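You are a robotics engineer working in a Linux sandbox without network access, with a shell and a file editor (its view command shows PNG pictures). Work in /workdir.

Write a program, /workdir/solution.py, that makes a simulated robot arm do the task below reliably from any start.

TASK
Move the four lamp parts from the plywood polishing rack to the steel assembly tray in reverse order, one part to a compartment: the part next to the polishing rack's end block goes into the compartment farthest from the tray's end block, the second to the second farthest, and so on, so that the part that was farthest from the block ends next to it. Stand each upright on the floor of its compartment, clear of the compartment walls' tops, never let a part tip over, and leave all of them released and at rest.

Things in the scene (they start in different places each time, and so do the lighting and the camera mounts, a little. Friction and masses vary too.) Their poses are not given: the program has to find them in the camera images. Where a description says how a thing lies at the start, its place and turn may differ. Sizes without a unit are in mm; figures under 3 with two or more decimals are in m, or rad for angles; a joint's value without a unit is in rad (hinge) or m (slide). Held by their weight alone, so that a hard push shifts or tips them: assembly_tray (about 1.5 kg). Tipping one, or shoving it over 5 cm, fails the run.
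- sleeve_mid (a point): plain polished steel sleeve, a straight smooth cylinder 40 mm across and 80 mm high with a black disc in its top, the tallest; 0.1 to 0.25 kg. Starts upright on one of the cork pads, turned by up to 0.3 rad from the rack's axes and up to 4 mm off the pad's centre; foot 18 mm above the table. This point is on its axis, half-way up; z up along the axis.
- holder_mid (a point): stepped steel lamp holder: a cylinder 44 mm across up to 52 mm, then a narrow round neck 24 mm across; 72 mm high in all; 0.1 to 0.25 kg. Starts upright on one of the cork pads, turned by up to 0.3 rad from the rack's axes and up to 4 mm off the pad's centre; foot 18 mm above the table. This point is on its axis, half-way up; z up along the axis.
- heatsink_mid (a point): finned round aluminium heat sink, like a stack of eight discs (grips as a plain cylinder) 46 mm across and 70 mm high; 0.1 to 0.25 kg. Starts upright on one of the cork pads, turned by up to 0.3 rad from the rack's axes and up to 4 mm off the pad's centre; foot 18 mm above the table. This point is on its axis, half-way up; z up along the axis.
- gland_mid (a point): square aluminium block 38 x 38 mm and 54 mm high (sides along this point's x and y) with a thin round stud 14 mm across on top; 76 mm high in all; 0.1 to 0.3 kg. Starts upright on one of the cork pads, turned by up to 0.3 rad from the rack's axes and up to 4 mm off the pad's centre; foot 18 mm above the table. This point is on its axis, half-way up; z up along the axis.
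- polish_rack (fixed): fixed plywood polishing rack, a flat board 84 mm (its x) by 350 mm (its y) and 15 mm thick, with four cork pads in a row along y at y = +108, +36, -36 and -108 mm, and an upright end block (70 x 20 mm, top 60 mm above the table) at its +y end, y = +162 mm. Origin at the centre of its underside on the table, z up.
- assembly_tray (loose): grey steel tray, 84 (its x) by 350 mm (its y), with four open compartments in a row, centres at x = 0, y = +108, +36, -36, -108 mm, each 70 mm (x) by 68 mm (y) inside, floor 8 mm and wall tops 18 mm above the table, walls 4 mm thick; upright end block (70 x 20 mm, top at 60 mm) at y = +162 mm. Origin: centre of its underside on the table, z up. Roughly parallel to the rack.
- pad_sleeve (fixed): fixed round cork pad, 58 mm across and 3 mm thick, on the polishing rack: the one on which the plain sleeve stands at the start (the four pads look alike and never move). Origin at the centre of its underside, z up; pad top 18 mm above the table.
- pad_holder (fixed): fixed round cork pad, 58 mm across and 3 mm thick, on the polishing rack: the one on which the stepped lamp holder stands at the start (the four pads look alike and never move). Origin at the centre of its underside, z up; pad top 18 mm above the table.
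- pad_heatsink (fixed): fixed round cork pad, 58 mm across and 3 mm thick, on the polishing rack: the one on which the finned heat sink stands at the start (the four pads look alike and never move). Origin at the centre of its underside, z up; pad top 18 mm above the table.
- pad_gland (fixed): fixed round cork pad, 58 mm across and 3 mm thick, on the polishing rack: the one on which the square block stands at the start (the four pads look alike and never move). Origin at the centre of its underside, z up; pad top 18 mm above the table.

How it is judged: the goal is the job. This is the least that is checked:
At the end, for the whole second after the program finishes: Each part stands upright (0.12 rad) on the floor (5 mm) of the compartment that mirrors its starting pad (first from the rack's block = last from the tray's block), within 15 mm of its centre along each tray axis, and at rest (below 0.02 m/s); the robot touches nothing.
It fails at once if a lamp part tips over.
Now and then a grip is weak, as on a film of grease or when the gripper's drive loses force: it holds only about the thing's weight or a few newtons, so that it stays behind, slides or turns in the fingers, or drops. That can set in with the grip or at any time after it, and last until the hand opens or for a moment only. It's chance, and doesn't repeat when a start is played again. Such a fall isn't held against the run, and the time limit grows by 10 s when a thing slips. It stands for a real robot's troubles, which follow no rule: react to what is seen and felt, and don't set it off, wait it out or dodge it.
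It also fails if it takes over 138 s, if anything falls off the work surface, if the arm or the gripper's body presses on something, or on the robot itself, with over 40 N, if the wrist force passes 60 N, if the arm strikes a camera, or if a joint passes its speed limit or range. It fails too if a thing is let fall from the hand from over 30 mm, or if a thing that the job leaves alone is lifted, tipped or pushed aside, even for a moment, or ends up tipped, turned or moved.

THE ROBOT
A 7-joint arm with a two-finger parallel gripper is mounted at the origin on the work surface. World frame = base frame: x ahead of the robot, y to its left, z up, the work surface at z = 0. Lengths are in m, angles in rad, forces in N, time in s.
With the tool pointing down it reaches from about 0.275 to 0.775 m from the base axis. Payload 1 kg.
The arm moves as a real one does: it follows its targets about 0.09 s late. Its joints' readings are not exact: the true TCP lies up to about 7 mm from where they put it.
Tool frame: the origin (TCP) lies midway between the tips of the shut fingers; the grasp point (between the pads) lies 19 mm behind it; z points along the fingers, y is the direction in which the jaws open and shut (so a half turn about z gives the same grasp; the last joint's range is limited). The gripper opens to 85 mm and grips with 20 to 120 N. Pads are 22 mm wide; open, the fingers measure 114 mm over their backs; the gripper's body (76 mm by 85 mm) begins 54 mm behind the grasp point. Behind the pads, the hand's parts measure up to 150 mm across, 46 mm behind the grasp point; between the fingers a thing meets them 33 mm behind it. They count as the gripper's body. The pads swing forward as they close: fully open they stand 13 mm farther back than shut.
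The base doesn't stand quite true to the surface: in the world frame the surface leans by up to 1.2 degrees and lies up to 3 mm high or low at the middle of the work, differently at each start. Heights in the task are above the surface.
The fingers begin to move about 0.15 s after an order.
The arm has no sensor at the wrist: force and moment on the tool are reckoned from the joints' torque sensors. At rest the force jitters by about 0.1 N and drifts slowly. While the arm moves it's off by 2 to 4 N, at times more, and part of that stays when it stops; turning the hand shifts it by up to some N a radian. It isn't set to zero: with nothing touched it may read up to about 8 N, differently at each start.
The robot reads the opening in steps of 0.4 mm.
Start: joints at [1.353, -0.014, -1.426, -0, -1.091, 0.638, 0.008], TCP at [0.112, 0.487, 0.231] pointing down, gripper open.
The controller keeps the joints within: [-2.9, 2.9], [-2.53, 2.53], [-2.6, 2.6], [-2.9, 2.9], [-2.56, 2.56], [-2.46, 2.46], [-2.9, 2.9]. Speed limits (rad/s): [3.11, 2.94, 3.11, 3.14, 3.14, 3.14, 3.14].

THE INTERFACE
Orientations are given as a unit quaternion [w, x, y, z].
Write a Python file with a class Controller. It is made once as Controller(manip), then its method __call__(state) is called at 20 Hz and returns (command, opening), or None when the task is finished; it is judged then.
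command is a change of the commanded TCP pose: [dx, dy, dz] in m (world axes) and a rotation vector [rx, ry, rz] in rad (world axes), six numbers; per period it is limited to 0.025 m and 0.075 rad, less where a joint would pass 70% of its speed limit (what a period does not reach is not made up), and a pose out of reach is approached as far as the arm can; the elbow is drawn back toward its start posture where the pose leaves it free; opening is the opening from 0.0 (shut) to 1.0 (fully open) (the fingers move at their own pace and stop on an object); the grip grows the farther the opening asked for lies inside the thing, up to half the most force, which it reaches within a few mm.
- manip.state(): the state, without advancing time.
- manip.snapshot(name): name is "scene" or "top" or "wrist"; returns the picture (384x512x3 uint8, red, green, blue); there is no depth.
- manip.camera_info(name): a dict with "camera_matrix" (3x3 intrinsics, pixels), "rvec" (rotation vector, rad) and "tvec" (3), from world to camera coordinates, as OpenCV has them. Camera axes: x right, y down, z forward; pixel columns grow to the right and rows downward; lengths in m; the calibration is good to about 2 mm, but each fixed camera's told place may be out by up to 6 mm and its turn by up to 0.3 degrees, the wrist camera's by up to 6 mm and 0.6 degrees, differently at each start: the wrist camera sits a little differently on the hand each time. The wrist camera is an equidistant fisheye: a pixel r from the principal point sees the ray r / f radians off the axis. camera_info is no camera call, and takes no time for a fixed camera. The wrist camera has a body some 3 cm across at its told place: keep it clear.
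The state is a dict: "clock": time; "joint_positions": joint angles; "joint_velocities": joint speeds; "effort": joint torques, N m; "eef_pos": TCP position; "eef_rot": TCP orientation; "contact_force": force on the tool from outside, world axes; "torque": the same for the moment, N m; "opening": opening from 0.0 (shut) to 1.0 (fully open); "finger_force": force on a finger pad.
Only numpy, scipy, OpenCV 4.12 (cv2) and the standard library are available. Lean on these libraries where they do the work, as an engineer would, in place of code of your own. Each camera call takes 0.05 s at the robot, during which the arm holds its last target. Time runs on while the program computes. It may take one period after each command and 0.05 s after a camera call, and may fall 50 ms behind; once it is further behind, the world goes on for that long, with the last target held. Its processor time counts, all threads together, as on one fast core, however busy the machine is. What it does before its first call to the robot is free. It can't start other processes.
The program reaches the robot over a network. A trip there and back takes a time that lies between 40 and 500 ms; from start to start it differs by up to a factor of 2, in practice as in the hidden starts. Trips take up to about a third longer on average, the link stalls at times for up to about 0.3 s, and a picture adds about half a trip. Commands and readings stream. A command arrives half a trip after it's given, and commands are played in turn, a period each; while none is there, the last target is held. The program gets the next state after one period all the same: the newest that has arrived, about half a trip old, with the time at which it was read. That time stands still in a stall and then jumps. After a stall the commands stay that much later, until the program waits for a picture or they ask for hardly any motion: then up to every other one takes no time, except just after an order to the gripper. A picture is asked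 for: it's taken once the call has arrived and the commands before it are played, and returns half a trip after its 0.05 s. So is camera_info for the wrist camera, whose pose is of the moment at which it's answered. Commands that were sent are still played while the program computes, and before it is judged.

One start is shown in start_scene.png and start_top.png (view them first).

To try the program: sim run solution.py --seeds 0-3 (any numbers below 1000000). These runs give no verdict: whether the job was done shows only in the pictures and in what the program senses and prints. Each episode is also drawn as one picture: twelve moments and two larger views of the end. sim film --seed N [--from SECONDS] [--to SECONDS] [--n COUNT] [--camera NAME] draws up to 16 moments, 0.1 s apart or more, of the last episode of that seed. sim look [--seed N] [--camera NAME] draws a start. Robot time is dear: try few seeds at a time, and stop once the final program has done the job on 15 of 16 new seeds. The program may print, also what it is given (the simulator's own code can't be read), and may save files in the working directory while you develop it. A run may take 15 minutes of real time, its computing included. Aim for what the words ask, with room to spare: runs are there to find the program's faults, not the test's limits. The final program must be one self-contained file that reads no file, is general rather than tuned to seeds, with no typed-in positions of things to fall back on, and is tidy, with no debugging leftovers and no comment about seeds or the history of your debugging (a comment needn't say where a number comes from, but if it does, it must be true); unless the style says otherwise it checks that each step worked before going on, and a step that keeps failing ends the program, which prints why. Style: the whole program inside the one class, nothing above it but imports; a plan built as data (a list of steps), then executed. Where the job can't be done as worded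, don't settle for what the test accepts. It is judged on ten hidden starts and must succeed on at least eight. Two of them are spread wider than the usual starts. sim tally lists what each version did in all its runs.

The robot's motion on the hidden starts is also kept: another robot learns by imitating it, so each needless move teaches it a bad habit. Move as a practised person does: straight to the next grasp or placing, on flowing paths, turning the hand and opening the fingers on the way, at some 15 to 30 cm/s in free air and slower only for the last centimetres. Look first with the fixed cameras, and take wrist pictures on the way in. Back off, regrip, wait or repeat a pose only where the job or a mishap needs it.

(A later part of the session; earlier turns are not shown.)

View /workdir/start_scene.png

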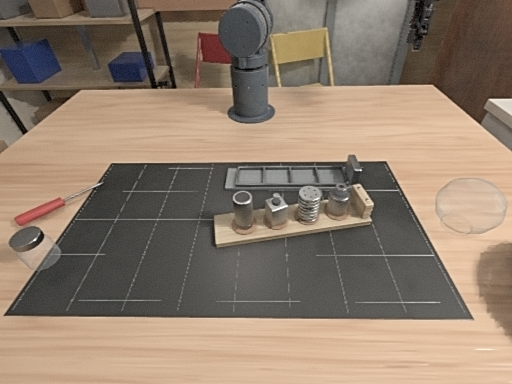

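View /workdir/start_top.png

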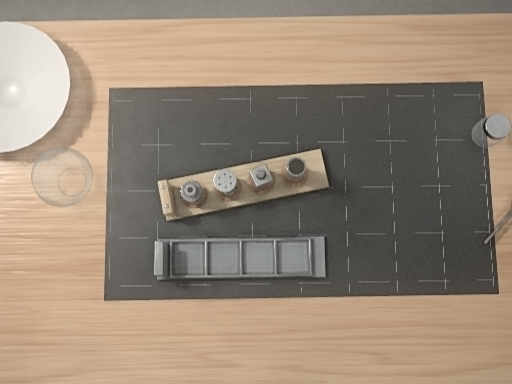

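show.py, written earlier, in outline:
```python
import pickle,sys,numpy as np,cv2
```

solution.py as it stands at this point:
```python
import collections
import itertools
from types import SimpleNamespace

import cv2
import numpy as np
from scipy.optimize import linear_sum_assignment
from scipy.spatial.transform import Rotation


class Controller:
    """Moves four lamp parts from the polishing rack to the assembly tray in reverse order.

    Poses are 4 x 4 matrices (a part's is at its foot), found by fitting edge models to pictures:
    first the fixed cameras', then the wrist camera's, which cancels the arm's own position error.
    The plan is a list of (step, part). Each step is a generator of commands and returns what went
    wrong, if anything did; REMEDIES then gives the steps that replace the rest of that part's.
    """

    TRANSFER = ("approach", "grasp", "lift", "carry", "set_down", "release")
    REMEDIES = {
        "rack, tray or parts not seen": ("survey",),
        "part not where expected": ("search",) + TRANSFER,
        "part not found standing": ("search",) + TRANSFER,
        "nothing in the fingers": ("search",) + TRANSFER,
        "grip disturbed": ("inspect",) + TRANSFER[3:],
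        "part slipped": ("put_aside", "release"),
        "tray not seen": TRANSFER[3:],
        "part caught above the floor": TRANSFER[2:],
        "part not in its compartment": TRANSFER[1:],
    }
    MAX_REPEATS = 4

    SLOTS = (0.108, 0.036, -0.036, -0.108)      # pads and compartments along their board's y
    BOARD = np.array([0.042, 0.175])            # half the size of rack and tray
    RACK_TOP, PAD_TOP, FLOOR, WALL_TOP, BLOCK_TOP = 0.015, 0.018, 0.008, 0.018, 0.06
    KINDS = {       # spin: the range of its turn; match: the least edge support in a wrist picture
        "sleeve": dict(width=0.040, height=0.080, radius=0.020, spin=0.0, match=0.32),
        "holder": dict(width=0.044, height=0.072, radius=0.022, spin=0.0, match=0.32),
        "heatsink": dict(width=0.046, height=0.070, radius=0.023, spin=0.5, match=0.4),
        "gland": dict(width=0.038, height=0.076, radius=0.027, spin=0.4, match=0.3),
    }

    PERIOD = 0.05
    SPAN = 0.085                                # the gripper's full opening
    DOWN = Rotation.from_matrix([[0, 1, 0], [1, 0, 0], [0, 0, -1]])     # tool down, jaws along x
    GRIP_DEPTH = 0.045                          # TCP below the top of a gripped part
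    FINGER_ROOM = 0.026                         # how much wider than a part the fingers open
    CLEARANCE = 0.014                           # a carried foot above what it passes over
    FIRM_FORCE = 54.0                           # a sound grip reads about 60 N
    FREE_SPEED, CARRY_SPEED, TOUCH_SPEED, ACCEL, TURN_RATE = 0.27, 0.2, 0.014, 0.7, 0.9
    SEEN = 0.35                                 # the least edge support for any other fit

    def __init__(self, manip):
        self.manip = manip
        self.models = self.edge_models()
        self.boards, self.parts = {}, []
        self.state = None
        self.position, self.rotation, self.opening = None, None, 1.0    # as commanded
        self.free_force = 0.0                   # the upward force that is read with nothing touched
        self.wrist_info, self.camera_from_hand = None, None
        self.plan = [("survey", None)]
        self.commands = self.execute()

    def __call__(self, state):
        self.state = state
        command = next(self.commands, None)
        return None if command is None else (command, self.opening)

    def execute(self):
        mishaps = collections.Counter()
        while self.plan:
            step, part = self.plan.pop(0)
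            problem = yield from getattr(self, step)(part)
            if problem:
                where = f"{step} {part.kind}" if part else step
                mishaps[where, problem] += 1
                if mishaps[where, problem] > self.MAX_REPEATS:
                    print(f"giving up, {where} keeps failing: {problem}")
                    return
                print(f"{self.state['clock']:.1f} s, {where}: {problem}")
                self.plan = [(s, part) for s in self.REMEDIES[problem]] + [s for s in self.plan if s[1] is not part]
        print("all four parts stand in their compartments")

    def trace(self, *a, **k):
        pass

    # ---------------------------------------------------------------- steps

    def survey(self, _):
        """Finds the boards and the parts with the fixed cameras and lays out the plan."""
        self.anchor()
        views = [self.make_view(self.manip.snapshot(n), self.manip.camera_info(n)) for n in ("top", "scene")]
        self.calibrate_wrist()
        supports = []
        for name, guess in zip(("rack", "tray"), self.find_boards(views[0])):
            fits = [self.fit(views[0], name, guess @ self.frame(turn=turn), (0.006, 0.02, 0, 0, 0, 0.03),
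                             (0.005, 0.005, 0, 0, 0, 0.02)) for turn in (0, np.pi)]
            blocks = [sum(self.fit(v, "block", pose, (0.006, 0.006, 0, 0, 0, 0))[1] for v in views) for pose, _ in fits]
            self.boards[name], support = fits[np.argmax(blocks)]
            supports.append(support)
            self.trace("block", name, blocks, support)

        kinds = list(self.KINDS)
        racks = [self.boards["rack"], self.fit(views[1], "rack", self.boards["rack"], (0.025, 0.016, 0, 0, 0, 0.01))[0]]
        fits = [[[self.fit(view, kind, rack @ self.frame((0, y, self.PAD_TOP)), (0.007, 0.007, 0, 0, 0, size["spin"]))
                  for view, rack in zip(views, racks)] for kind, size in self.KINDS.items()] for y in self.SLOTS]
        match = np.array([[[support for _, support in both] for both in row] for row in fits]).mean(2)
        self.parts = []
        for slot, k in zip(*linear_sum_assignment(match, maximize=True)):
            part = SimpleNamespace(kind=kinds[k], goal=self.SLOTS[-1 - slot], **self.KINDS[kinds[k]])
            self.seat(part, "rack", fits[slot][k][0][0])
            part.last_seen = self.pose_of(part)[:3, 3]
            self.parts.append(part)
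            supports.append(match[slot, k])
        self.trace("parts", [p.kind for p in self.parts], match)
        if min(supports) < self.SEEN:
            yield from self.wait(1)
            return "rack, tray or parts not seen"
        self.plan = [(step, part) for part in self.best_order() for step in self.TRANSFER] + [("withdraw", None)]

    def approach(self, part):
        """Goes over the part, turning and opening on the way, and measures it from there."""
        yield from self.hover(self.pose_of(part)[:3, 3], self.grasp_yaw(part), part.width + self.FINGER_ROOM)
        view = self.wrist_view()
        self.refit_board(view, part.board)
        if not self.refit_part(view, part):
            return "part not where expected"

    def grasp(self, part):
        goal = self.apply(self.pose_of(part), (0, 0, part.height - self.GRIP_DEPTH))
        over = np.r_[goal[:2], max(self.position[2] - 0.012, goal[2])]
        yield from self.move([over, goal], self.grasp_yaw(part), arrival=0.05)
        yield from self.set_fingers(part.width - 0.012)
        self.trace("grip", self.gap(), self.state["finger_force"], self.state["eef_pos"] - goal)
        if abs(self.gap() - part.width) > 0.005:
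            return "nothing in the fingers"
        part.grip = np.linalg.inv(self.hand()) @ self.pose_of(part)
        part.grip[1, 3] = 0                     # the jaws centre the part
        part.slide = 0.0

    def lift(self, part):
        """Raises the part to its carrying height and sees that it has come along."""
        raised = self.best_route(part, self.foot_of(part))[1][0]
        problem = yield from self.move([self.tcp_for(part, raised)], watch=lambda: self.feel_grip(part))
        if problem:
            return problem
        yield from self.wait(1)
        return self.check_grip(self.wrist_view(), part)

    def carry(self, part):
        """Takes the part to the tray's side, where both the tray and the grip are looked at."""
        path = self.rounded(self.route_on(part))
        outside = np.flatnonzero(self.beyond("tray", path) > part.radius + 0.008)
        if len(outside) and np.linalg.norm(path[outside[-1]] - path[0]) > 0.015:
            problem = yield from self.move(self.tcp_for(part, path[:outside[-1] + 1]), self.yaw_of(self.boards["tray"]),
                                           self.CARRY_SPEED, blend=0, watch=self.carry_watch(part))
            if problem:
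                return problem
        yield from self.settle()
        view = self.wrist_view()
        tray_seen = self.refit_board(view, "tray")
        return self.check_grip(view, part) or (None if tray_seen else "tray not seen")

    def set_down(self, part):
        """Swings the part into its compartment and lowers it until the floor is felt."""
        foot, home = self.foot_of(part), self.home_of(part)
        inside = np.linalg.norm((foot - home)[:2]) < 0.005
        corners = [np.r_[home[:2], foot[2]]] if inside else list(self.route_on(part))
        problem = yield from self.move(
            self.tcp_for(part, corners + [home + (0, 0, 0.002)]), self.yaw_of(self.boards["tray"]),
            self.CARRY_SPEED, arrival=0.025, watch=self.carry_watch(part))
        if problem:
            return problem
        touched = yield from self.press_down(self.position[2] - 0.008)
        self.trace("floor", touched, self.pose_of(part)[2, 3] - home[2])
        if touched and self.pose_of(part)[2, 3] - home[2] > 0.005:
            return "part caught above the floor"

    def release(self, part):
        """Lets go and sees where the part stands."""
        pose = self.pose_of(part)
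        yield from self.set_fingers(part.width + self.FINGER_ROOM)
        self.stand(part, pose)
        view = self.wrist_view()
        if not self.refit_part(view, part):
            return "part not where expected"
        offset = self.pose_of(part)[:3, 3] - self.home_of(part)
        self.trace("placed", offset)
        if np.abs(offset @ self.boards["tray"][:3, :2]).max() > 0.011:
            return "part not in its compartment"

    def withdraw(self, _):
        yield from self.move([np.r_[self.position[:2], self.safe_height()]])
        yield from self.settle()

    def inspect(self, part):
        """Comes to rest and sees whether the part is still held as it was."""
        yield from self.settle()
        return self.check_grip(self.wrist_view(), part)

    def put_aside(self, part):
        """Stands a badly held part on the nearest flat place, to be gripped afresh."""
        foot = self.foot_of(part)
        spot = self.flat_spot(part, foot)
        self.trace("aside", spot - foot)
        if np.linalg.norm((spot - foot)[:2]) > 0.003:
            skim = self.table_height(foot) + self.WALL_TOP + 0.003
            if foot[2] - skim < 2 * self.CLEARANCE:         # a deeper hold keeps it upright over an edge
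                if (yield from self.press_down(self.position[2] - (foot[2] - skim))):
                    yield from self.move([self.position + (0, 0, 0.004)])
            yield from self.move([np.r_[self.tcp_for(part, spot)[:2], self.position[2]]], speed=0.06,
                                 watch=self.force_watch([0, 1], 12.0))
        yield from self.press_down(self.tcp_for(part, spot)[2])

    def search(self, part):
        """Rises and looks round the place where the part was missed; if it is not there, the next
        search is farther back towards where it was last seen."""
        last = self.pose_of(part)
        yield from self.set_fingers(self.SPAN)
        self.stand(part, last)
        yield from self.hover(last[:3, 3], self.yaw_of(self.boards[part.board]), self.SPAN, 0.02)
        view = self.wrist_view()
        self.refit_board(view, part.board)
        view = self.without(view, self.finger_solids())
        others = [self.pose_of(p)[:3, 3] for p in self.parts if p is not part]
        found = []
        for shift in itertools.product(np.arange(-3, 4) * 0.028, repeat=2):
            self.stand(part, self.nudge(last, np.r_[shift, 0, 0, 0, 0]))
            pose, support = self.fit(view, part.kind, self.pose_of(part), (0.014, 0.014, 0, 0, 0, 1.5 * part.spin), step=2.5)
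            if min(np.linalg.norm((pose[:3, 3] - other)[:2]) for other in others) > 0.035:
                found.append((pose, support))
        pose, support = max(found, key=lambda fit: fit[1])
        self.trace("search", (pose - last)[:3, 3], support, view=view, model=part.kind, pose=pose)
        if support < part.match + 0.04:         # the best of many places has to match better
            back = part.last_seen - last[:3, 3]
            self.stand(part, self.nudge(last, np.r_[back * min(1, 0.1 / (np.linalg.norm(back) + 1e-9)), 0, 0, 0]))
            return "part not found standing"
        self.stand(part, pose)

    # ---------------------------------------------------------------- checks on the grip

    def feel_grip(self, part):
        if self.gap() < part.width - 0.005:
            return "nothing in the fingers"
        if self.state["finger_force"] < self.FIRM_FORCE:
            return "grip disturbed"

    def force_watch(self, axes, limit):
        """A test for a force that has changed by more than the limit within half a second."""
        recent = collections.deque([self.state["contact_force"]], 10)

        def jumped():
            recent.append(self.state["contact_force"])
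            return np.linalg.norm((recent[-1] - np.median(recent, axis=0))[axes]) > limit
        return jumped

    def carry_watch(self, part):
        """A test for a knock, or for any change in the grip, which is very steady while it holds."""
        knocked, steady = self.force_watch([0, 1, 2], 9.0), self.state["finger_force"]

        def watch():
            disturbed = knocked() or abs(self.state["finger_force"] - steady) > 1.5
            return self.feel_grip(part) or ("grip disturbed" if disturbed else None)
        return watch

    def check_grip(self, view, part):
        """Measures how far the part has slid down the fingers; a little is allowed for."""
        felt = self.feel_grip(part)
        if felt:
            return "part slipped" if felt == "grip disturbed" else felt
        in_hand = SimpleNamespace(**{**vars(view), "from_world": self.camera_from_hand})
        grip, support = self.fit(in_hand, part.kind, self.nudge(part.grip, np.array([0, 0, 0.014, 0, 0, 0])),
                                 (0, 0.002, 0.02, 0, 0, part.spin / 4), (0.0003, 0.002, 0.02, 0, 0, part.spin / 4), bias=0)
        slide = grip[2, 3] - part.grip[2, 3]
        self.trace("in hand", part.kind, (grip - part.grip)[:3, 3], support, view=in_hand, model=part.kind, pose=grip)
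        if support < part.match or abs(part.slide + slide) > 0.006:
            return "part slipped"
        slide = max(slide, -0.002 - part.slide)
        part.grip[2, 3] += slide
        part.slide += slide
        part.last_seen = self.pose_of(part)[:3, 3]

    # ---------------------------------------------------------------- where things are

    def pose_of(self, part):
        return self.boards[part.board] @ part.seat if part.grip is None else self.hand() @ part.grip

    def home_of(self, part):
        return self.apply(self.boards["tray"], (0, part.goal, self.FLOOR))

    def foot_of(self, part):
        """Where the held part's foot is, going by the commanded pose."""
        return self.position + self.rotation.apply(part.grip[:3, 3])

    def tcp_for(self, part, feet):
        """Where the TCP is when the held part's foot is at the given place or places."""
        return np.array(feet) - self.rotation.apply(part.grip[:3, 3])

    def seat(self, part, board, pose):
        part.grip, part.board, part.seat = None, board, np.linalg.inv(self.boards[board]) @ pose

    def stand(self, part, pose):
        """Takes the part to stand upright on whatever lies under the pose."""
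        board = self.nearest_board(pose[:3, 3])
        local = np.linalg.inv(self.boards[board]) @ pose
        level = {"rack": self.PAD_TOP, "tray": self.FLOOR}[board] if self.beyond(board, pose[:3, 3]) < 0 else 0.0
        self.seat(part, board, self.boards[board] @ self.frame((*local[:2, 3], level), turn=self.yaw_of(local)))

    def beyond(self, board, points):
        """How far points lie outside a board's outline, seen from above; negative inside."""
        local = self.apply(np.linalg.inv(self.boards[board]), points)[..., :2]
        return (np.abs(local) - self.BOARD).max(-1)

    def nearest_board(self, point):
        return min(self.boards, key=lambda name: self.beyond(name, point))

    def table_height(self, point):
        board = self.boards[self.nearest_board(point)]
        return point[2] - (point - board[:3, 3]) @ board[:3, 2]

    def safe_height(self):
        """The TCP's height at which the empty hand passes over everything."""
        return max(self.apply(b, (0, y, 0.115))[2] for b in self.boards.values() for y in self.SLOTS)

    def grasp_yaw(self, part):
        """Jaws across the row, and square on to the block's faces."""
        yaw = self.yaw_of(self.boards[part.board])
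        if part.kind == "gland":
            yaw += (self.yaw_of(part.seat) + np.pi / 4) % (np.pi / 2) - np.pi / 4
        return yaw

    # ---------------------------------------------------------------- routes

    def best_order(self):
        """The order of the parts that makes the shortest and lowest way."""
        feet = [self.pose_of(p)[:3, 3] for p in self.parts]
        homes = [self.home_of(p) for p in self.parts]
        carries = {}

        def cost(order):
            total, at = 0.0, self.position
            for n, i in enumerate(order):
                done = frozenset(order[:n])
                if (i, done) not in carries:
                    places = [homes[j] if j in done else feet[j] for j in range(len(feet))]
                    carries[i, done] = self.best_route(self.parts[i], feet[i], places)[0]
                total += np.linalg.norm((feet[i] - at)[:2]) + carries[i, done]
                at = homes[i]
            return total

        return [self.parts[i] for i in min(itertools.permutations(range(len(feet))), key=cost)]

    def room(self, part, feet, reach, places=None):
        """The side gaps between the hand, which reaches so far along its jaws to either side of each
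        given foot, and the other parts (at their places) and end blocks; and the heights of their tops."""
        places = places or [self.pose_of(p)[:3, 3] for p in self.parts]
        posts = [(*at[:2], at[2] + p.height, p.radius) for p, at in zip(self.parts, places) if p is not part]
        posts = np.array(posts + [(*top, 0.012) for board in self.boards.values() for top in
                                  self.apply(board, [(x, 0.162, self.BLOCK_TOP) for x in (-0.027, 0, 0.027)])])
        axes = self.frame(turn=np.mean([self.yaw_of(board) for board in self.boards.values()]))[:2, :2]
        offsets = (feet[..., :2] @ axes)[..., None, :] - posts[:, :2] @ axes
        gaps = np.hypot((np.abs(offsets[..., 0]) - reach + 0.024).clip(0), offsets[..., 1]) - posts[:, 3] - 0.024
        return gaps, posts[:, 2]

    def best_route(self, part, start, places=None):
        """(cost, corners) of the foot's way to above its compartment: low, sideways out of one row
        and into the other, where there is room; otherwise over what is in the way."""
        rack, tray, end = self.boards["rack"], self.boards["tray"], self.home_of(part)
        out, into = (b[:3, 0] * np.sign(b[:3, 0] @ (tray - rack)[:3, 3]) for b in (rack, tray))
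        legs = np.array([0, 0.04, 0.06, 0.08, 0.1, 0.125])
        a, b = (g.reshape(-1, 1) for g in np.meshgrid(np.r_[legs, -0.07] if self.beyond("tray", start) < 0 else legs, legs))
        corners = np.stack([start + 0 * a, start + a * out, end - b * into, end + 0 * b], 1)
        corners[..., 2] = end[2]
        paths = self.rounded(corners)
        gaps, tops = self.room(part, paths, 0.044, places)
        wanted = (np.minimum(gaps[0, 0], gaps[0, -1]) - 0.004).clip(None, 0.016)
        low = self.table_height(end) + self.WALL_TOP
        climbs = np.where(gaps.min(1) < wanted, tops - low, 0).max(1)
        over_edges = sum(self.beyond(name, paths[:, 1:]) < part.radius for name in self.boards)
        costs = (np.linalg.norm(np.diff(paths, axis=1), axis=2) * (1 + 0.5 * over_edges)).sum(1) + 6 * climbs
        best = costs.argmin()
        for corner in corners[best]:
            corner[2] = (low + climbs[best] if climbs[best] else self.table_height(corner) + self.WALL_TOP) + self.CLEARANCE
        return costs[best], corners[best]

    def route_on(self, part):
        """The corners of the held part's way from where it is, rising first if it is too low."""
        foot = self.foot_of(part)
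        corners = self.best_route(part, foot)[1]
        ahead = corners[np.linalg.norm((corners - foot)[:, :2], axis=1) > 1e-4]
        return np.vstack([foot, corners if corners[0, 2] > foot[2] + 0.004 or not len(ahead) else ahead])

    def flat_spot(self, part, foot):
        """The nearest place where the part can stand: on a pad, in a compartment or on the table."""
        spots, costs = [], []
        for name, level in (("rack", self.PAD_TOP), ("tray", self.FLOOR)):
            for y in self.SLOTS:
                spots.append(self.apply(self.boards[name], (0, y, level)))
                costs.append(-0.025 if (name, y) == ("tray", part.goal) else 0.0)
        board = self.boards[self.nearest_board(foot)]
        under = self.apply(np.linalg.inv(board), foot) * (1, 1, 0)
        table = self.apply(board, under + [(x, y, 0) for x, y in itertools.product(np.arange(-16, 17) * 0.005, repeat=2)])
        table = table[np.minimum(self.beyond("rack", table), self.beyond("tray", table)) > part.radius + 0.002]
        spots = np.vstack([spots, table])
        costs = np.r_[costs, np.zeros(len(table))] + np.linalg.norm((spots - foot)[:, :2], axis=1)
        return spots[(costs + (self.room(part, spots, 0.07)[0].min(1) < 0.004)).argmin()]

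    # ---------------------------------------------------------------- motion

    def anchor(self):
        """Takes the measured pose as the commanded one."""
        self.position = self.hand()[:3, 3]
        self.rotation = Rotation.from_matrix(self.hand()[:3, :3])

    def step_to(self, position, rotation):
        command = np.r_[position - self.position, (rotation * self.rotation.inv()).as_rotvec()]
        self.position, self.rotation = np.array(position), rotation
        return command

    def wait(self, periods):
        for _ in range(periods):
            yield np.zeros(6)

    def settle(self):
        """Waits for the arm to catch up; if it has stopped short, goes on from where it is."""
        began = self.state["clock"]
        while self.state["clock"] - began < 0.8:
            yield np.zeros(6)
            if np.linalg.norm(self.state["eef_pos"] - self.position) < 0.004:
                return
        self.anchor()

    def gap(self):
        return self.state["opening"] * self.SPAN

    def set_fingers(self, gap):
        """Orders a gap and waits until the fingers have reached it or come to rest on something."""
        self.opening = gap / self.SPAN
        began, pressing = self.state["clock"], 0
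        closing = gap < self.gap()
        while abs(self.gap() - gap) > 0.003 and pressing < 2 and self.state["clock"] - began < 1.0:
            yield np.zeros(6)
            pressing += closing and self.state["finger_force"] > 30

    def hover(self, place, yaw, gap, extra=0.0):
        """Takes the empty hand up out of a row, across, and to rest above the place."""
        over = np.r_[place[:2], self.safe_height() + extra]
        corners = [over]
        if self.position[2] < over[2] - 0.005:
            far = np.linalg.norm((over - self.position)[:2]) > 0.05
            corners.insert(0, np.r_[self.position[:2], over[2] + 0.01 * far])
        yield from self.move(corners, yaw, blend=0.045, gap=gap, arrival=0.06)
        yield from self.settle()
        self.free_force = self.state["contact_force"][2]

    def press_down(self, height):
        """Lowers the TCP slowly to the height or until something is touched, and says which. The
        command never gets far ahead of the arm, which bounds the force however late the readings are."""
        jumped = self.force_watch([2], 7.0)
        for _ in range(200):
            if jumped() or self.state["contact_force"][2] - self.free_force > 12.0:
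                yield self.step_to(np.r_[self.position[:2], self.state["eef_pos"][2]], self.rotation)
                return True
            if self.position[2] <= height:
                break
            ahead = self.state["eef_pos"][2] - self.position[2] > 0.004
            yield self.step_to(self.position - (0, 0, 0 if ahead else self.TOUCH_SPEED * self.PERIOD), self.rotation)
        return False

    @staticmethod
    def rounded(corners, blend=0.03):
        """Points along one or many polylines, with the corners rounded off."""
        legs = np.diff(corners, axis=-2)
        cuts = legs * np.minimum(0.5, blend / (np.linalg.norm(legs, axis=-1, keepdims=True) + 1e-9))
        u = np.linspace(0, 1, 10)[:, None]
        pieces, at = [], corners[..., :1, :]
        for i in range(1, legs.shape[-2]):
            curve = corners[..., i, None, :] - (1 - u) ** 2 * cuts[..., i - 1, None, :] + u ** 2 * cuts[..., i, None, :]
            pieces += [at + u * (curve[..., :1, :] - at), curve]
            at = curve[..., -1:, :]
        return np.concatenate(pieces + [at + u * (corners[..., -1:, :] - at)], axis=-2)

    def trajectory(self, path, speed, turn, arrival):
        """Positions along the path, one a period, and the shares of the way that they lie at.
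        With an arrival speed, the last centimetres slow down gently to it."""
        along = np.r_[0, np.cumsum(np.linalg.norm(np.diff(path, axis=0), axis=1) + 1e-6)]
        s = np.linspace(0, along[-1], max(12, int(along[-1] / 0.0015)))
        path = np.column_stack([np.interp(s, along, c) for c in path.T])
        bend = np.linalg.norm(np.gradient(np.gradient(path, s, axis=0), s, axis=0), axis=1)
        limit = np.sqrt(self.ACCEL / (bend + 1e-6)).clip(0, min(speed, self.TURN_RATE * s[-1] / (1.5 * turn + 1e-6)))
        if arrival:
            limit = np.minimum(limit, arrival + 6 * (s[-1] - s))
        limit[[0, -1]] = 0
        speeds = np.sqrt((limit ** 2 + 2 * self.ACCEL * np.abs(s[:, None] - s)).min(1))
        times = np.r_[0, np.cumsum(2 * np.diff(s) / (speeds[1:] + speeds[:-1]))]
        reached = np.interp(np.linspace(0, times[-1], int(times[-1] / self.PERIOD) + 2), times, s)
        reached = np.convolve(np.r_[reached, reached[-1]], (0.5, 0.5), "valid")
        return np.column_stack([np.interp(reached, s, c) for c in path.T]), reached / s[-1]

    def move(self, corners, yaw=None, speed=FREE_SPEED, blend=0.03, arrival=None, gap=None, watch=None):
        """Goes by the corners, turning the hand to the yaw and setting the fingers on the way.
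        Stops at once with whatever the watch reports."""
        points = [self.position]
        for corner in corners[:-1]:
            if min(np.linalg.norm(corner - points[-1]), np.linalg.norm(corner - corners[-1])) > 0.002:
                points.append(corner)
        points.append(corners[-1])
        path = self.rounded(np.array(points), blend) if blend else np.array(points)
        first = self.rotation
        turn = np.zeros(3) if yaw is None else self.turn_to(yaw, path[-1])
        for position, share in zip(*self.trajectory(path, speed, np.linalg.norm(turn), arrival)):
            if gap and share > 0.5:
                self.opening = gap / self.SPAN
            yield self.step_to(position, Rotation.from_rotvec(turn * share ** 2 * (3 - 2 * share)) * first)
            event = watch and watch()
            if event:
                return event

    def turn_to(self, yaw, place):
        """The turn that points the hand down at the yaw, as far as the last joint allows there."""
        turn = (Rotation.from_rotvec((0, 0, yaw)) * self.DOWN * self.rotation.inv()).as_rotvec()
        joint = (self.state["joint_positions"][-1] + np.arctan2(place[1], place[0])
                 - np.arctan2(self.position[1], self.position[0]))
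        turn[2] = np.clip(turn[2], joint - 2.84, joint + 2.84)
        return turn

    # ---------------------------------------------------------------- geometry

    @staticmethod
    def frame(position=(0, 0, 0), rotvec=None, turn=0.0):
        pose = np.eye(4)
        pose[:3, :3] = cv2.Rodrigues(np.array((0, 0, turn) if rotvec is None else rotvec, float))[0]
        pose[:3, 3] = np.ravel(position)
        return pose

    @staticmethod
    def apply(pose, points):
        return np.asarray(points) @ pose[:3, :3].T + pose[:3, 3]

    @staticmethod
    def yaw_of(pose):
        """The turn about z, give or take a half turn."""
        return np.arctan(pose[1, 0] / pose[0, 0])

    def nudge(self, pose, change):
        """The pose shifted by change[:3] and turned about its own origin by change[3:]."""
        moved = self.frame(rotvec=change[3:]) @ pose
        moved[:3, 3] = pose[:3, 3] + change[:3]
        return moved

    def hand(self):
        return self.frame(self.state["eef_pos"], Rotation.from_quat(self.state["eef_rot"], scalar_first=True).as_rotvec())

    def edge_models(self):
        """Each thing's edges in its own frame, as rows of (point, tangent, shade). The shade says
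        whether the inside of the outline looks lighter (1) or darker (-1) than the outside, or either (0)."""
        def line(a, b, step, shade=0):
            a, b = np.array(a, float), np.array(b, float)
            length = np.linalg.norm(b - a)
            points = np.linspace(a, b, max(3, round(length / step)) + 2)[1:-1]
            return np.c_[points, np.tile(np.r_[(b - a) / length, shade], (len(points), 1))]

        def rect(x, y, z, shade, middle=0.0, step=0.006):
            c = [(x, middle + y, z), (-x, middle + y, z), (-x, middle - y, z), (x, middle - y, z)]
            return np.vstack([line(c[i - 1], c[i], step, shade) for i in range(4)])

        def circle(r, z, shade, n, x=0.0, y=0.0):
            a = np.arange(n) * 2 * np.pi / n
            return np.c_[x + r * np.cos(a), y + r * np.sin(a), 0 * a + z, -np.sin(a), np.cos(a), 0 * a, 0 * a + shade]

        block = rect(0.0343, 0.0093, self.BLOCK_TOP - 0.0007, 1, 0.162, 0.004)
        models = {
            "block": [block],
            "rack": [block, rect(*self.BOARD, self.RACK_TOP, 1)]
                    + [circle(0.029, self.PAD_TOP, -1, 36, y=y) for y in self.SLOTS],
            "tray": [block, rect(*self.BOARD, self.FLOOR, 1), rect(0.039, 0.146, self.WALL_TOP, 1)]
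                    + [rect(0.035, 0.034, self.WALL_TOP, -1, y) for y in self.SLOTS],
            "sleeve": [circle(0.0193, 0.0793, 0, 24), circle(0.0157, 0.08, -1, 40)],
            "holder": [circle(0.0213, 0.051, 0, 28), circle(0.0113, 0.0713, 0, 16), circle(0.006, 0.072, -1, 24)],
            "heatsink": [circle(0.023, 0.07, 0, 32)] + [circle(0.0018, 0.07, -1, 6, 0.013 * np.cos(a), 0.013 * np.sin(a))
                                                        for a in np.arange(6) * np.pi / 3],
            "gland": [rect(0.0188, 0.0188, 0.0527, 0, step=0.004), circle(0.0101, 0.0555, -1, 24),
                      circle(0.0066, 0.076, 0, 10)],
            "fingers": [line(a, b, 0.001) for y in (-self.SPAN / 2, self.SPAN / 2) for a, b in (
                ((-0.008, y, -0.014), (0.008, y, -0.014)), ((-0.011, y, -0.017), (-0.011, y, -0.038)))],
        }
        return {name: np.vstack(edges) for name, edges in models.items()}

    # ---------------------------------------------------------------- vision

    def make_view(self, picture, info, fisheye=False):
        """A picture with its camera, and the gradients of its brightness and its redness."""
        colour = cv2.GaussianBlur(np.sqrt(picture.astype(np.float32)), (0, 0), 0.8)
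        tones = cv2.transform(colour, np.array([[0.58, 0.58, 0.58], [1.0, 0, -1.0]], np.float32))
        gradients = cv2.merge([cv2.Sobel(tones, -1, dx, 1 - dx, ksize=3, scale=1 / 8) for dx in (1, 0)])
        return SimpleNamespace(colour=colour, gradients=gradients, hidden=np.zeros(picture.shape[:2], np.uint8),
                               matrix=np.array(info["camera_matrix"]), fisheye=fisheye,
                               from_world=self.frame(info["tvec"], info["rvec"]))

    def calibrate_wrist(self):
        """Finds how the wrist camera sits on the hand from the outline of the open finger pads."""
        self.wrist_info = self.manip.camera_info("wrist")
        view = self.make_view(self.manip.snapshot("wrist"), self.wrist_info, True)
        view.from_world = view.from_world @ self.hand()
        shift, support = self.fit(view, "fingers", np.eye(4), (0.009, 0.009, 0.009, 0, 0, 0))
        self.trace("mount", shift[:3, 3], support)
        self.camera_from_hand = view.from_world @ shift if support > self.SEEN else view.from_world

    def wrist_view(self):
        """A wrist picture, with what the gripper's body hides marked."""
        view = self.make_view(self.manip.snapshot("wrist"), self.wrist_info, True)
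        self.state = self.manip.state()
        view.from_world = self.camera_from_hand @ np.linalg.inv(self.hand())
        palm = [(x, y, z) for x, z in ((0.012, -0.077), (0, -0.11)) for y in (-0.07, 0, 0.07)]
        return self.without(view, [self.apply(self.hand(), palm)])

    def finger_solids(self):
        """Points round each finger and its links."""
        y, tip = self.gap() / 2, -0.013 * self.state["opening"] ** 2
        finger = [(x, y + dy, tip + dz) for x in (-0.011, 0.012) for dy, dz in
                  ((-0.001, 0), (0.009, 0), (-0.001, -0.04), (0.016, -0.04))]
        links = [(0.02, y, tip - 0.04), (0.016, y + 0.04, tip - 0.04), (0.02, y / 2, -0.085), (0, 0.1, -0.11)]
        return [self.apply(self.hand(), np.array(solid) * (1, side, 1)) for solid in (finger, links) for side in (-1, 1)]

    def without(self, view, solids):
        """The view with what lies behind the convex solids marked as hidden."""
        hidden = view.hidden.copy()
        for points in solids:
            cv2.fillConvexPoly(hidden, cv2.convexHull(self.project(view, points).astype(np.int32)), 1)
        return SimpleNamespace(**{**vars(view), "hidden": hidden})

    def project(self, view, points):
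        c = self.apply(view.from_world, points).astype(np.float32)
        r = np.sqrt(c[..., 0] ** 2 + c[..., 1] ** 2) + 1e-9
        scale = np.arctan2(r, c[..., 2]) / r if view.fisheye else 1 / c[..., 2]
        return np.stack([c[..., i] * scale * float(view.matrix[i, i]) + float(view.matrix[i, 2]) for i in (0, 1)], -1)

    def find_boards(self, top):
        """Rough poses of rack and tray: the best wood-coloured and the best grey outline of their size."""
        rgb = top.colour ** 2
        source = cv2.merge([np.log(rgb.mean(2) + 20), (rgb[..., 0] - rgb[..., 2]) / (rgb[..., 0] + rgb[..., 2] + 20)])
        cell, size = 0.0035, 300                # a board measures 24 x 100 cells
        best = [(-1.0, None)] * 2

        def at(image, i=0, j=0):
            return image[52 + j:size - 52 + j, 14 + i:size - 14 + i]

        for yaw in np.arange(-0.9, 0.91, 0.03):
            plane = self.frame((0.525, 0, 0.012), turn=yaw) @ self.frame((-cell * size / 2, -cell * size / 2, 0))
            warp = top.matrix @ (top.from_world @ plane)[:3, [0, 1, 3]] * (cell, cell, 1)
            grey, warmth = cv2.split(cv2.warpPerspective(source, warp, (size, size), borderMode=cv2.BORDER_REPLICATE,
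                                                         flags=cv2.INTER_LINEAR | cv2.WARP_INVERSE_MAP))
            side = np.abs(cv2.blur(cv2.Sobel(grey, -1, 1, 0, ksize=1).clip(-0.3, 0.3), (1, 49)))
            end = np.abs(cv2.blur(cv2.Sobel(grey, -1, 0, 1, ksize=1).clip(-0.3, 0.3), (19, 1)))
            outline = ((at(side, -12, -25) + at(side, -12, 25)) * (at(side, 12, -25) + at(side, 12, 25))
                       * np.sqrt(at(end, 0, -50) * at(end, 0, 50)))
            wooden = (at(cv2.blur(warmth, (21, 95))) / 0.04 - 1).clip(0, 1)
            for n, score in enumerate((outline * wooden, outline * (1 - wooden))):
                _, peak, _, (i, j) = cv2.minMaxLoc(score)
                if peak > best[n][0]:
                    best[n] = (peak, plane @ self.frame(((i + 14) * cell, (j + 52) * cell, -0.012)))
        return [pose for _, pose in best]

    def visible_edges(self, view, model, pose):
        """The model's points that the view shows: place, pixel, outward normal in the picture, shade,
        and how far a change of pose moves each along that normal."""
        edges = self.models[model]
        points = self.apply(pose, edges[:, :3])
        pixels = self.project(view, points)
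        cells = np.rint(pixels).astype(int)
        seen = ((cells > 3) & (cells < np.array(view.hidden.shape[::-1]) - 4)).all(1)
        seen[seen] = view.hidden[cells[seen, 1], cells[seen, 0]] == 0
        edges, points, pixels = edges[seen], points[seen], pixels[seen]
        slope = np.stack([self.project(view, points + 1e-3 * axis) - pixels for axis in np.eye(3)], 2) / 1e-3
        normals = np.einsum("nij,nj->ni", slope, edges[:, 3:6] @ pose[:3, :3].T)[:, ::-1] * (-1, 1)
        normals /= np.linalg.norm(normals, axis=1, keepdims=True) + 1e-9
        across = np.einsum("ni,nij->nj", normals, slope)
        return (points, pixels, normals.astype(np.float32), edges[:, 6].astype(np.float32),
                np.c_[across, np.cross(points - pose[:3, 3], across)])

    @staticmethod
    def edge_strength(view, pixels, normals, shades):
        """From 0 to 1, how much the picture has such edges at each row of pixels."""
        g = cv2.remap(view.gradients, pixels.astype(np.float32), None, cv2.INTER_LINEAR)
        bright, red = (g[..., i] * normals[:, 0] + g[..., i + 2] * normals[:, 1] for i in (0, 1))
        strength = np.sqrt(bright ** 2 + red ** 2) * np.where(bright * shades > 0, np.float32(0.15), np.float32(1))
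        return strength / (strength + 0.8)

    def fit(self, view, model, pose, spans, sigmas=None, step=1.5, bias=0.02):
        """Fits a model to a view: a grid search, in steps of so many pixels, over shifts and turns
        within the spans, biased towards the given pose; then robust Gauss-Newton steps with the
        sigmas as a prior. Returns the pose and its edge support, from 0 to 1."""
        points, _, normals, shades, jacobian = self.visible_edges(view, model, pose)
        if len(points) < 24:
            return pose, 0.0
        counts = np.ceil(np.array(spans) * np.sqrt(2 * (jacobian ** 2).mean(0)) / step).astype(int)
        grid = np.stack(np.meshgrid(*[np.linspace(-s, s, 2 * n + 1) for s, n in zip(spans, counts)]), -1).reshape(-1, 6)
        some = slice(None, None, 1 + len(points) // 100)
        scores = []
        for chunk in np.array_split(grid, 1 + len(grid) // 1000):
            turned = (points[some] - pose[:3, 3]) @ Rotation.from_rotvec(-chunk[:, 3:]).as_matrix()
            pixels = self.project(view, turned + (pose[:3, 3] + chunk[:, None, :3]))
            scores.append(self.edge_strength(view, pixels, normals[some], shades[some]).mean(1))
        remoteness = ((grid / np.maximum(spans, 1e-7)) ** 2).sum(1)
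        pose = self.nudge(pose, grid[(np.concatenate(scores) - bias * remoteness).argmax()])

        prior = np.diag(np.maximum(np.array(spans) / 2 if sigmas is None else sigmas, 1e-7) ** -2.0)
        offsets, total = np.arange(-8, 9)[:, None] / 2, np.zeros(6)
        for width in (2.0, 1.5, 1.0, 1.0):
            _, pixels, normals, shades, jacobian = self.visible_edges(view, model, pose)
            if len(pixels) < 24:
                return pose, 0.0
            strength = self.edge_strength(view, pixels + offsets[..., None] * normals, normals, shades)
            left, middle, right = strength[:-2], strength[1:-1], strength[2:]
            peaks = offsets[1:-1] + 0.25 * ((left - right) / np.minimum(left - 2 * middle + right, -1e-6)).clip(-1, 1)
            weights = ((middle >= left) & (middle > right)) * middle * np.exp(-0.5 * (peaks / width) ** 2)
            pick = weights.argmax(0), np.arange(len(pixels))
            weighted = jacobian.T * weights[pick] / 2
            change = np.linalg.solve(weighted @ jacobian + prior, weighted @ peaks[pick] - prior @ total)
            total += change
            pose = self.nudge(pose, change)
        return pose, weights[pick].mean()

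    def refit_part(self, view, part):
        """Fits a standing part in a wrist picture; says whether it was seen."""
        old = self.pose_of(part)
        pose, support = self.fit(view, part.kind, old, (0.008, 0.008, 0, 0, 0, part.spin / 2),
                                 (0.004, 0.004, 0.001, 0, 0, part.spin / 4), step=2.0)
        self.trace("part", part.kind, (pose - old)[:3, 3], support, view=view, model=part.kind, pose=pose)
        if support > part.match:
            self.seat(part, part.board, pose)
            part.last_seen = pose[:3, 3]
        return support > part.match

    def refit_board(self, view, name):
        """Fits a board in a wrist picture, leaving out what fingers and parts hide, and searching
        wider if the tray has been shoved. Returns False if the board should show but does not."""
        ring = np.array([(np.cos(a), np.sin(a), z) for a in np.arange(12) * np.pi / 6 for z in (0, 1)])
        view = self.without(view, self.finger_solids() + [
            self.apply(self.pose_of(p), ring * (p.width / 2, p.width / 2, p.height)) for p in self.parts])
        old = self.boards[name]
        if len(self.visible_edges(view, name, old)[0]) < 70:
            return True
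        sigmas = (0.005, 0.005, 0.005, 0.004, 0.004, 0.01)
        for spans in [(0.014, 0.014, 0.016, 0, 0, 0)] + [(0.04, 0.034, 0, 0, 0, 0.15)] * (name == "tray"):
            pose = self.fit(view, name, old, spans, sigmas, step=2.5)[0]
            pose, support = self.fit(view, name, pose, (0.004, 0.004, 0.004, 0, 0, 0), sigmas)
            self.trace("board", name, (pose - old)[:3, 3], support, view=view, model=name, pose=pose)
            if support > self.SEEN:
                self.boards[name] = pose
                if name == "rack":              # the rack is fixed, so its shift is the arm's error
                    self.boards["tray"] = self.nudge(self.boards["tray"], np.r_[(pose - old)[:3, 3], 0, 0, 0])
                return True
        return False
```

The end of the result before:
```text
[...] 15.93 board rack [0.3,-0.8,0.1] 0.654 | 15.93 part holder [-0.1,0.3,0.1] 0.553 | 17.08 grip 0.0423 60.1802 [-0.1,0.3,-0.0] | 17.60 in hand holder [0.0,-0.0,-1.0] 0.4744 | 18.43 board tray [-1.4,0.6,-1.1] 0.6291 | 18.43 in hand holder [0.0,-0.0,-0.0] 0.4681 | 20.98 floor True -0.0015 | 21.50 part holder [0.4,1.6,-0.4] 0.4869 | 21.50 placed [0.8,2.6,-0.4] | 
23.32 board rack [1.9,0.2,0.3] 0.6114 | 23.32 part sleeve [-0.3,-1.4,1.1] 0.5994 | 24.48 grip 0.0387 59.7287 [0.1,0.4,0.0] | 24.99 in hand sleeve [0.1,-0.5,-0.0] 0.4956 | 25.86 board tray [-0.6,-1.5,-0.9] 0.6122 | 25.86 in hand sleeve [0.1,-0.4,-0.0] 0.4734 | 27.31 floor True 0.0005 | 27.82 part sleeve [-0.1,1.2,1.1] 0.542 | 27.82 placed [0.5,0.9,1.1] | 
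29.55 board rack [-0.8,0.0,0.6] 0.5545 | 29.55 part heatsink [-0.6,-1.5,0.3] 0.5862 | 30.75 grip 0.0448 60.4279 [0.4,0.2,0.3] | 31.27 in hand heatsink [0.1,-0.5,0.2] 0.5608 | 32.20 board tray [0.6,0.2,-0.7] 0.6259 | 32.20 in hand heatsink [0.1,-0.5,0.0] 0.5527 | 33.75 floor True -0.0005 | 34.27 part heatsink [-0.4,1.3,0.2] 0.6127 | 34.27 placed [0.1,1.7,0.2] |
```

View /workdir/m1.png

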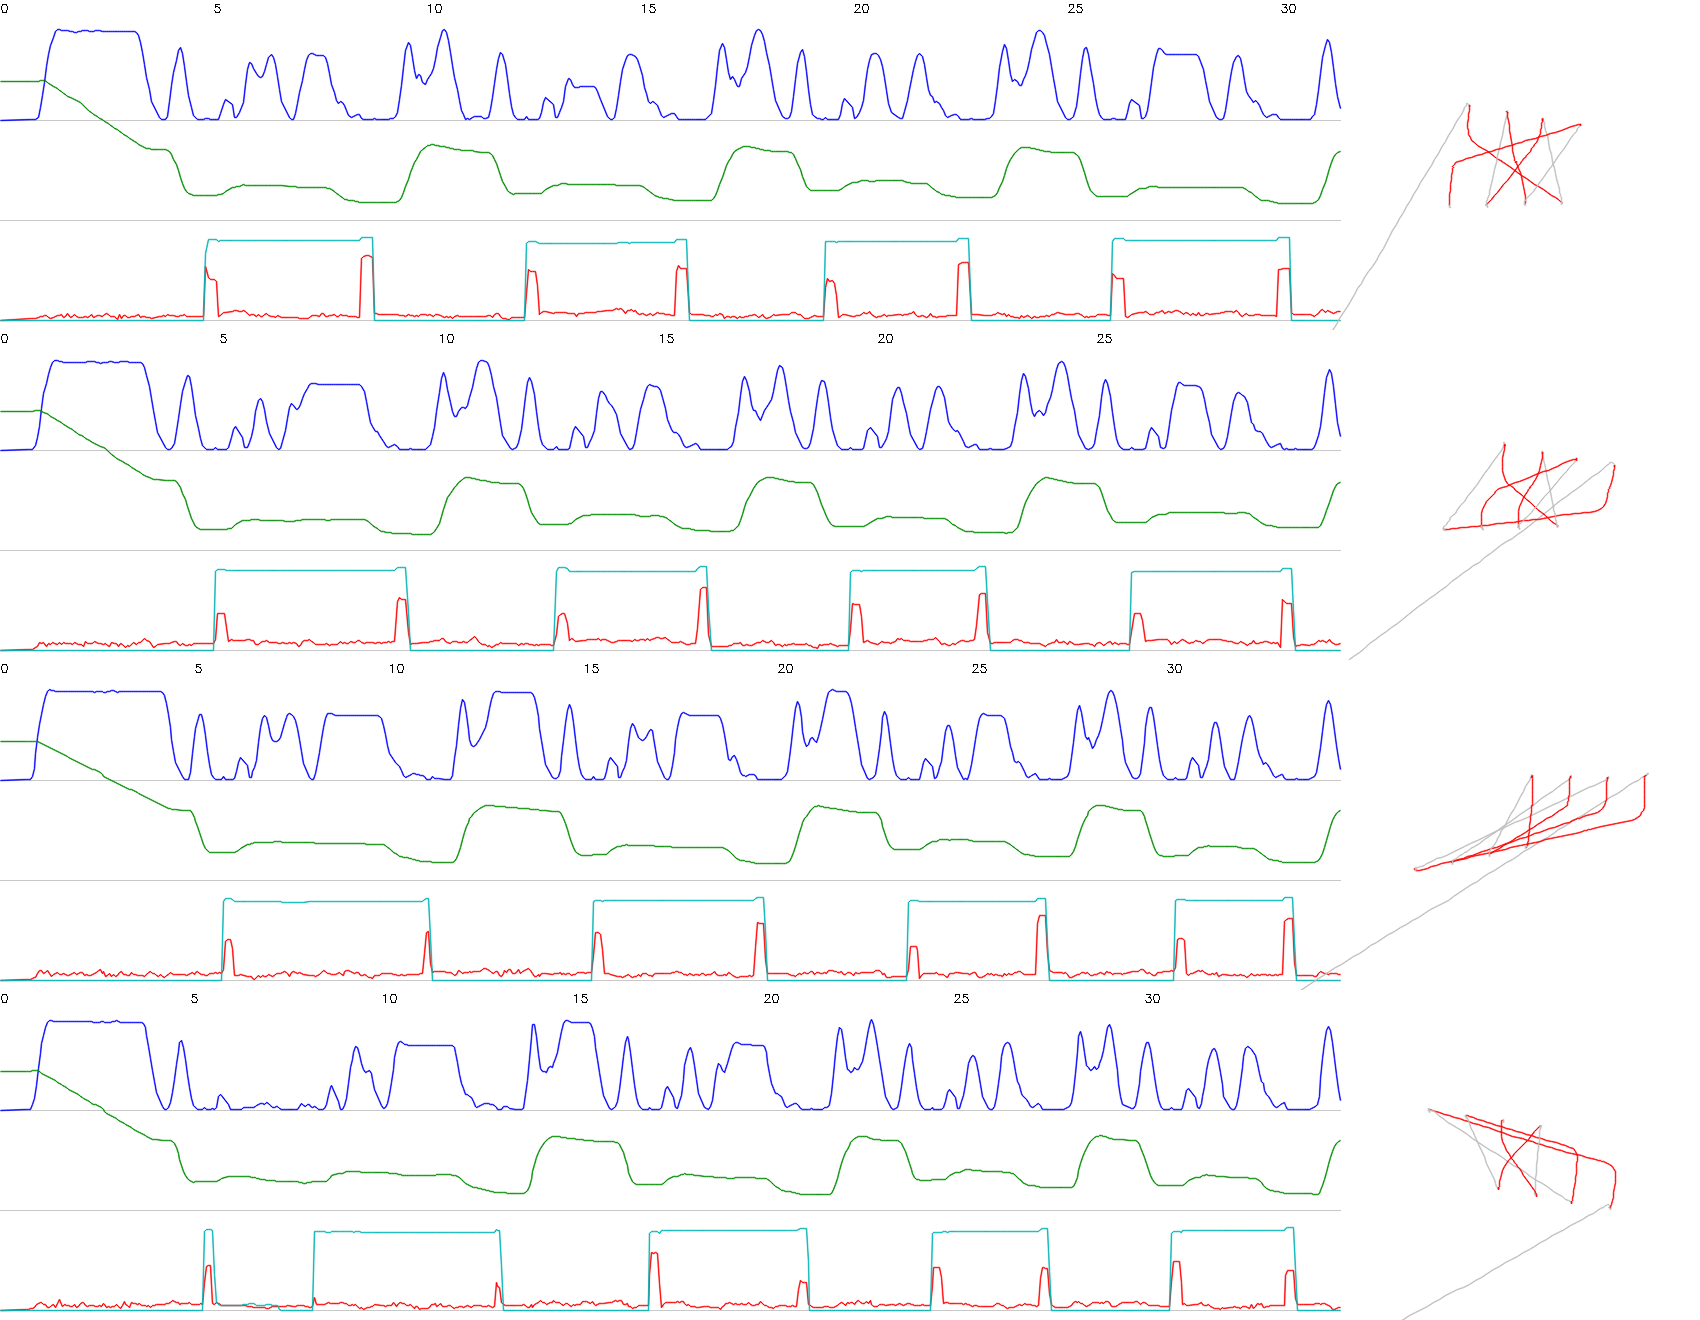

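```bash
cd /workdir; python3 - <<'E'
s=open('solution.py').read()
def rep(a,b,n=1):
    global s
    assert s.count(a)==n,a
    s=s.replace(a,b)
rep("(1 + 0.5 * over_edges)","(1 + 1.2 * over_edges)")
rep('''        outside = np.flatnonzero(self.beyond("tray", path) > part.radius + 0.008)
        if len(outside) and np.linalg.norm(path[outside[-1]] - path[0]) > 0.015:
            problem = yield from self.move(self.tcp_for(part, path[:outside[-1] + 1]), self.yaw_of(self.boards["tray"]),
                                           self.CARRY_SPEED, blend=0, watch=self.carry_watch(part))
''','''        outside = self.beyond("tray", path) > part.radius + 0.008
        far = np.linalg.norm(path - path[-1], axis=1) > 0.12
        path = path[:np.flatnonzero(outside | far).max(initial=0) + 1]
        if np.linalg.norm(path[-1] - path[0]) > 0.015:
            problem = yield from self.move(self.tcp_for(part, path), self.yaw_of(self.boards["tray"]),
                                           self.CARRY_SPEED, smooth=False, watch=self.carry_watch(part))
''')
rep("self.position[2] - 0.008)","self.position[2] - 0.011)")
rep("yaw, blend=0.045, gap","yaw, gap")
rep("def rounded(corners, blend=0.03):","def rounded(corners, blend=0.045):")
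rep("speed=FREE_SPEED, blend=0.03,","speed=FREE_SPEED, smooth=True,")
rep("self.rounded(np.array(points), blend) if blend else","self.rounded(np.array(points)) if smooth else")
rep("u = np.linspace(0, 1, 10)[:, None]","u = np.linspace(0, 1, 14)[:, None]")
rep("legs = np.array([0, 0.04, 0.06, 0.08, 0.1, 0.125])","legs = np.array([0, 0.05, 0.07, 0.085, 0.1, 0.125])")
open('solution.py','w').write(s)
E
cat > routes.py <<'E'
import time
from show import *
from solution import Controller
class M:
    def __init__(s,D): s.D=D
    def snapshot(s,n): return [p[1] for p in s.D['pics'] if p[0]==n][0]
    def camera_info(s,n): return s.D['infos'][n]
T=[]
for i in range(2,22):
    D=load(i);c=Controller(M(D));c.state=D['log'][0][0];t=time.process_time();list(c.survey(None));t=time.process_time()-t
    im=np.full((300,400,3),255,np.uint8);m=(c.boards['rack']+c.boards['tray'])[:2,3]/2
    f=lambda P:np.int32(np.c_[200-(P[:,1]-m[1])*560,150-(P[:,0]-m[0])*560])
    for b,col in zip(c.boards.values(),((0,150,200),(90,90,90))): cv2.polylines(im,[f(c.apply(b,[(x*.042,y*.175,0) for x,y in((1,1),(1,-1),(-1,-1),(-1,1))]))],True,col)
    places=[c.pose_of(p)[:3,3] for p in c.parts];o=[]
    for n,(st,p) in enumerate(c.plan[:-1:6]):
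        j=c.parts.index(p);co,k=c.best_route(p,places[j],places);P=c.rounded(k);g=c.room(p,P,.044,places)[0].min();places[j]=c.home_of(p)
        cv2.polylines(im,[f(P)],False,[(0,0,255),(0,160,0),(255,0,0),(200,0,200)][n],1,cv2.LINE_AA);o.append(f"{k[0,2]*1e3:.0f}/{g*1e3:.0f}")
    cv2.putText(im,f"{i} "+' '.join(o)+f" {t:.2f}s",(5,15),0,.5,(0,0,0));T.append(im)
cv2.imwrite('m1.png',np.vstack([np.hstack(T[i:i+4]) for i in range(0,20,4)]))
E
OPENBLAS_NUM_THREADS=1 python3 routes.py
```

View /workdir/m1.png

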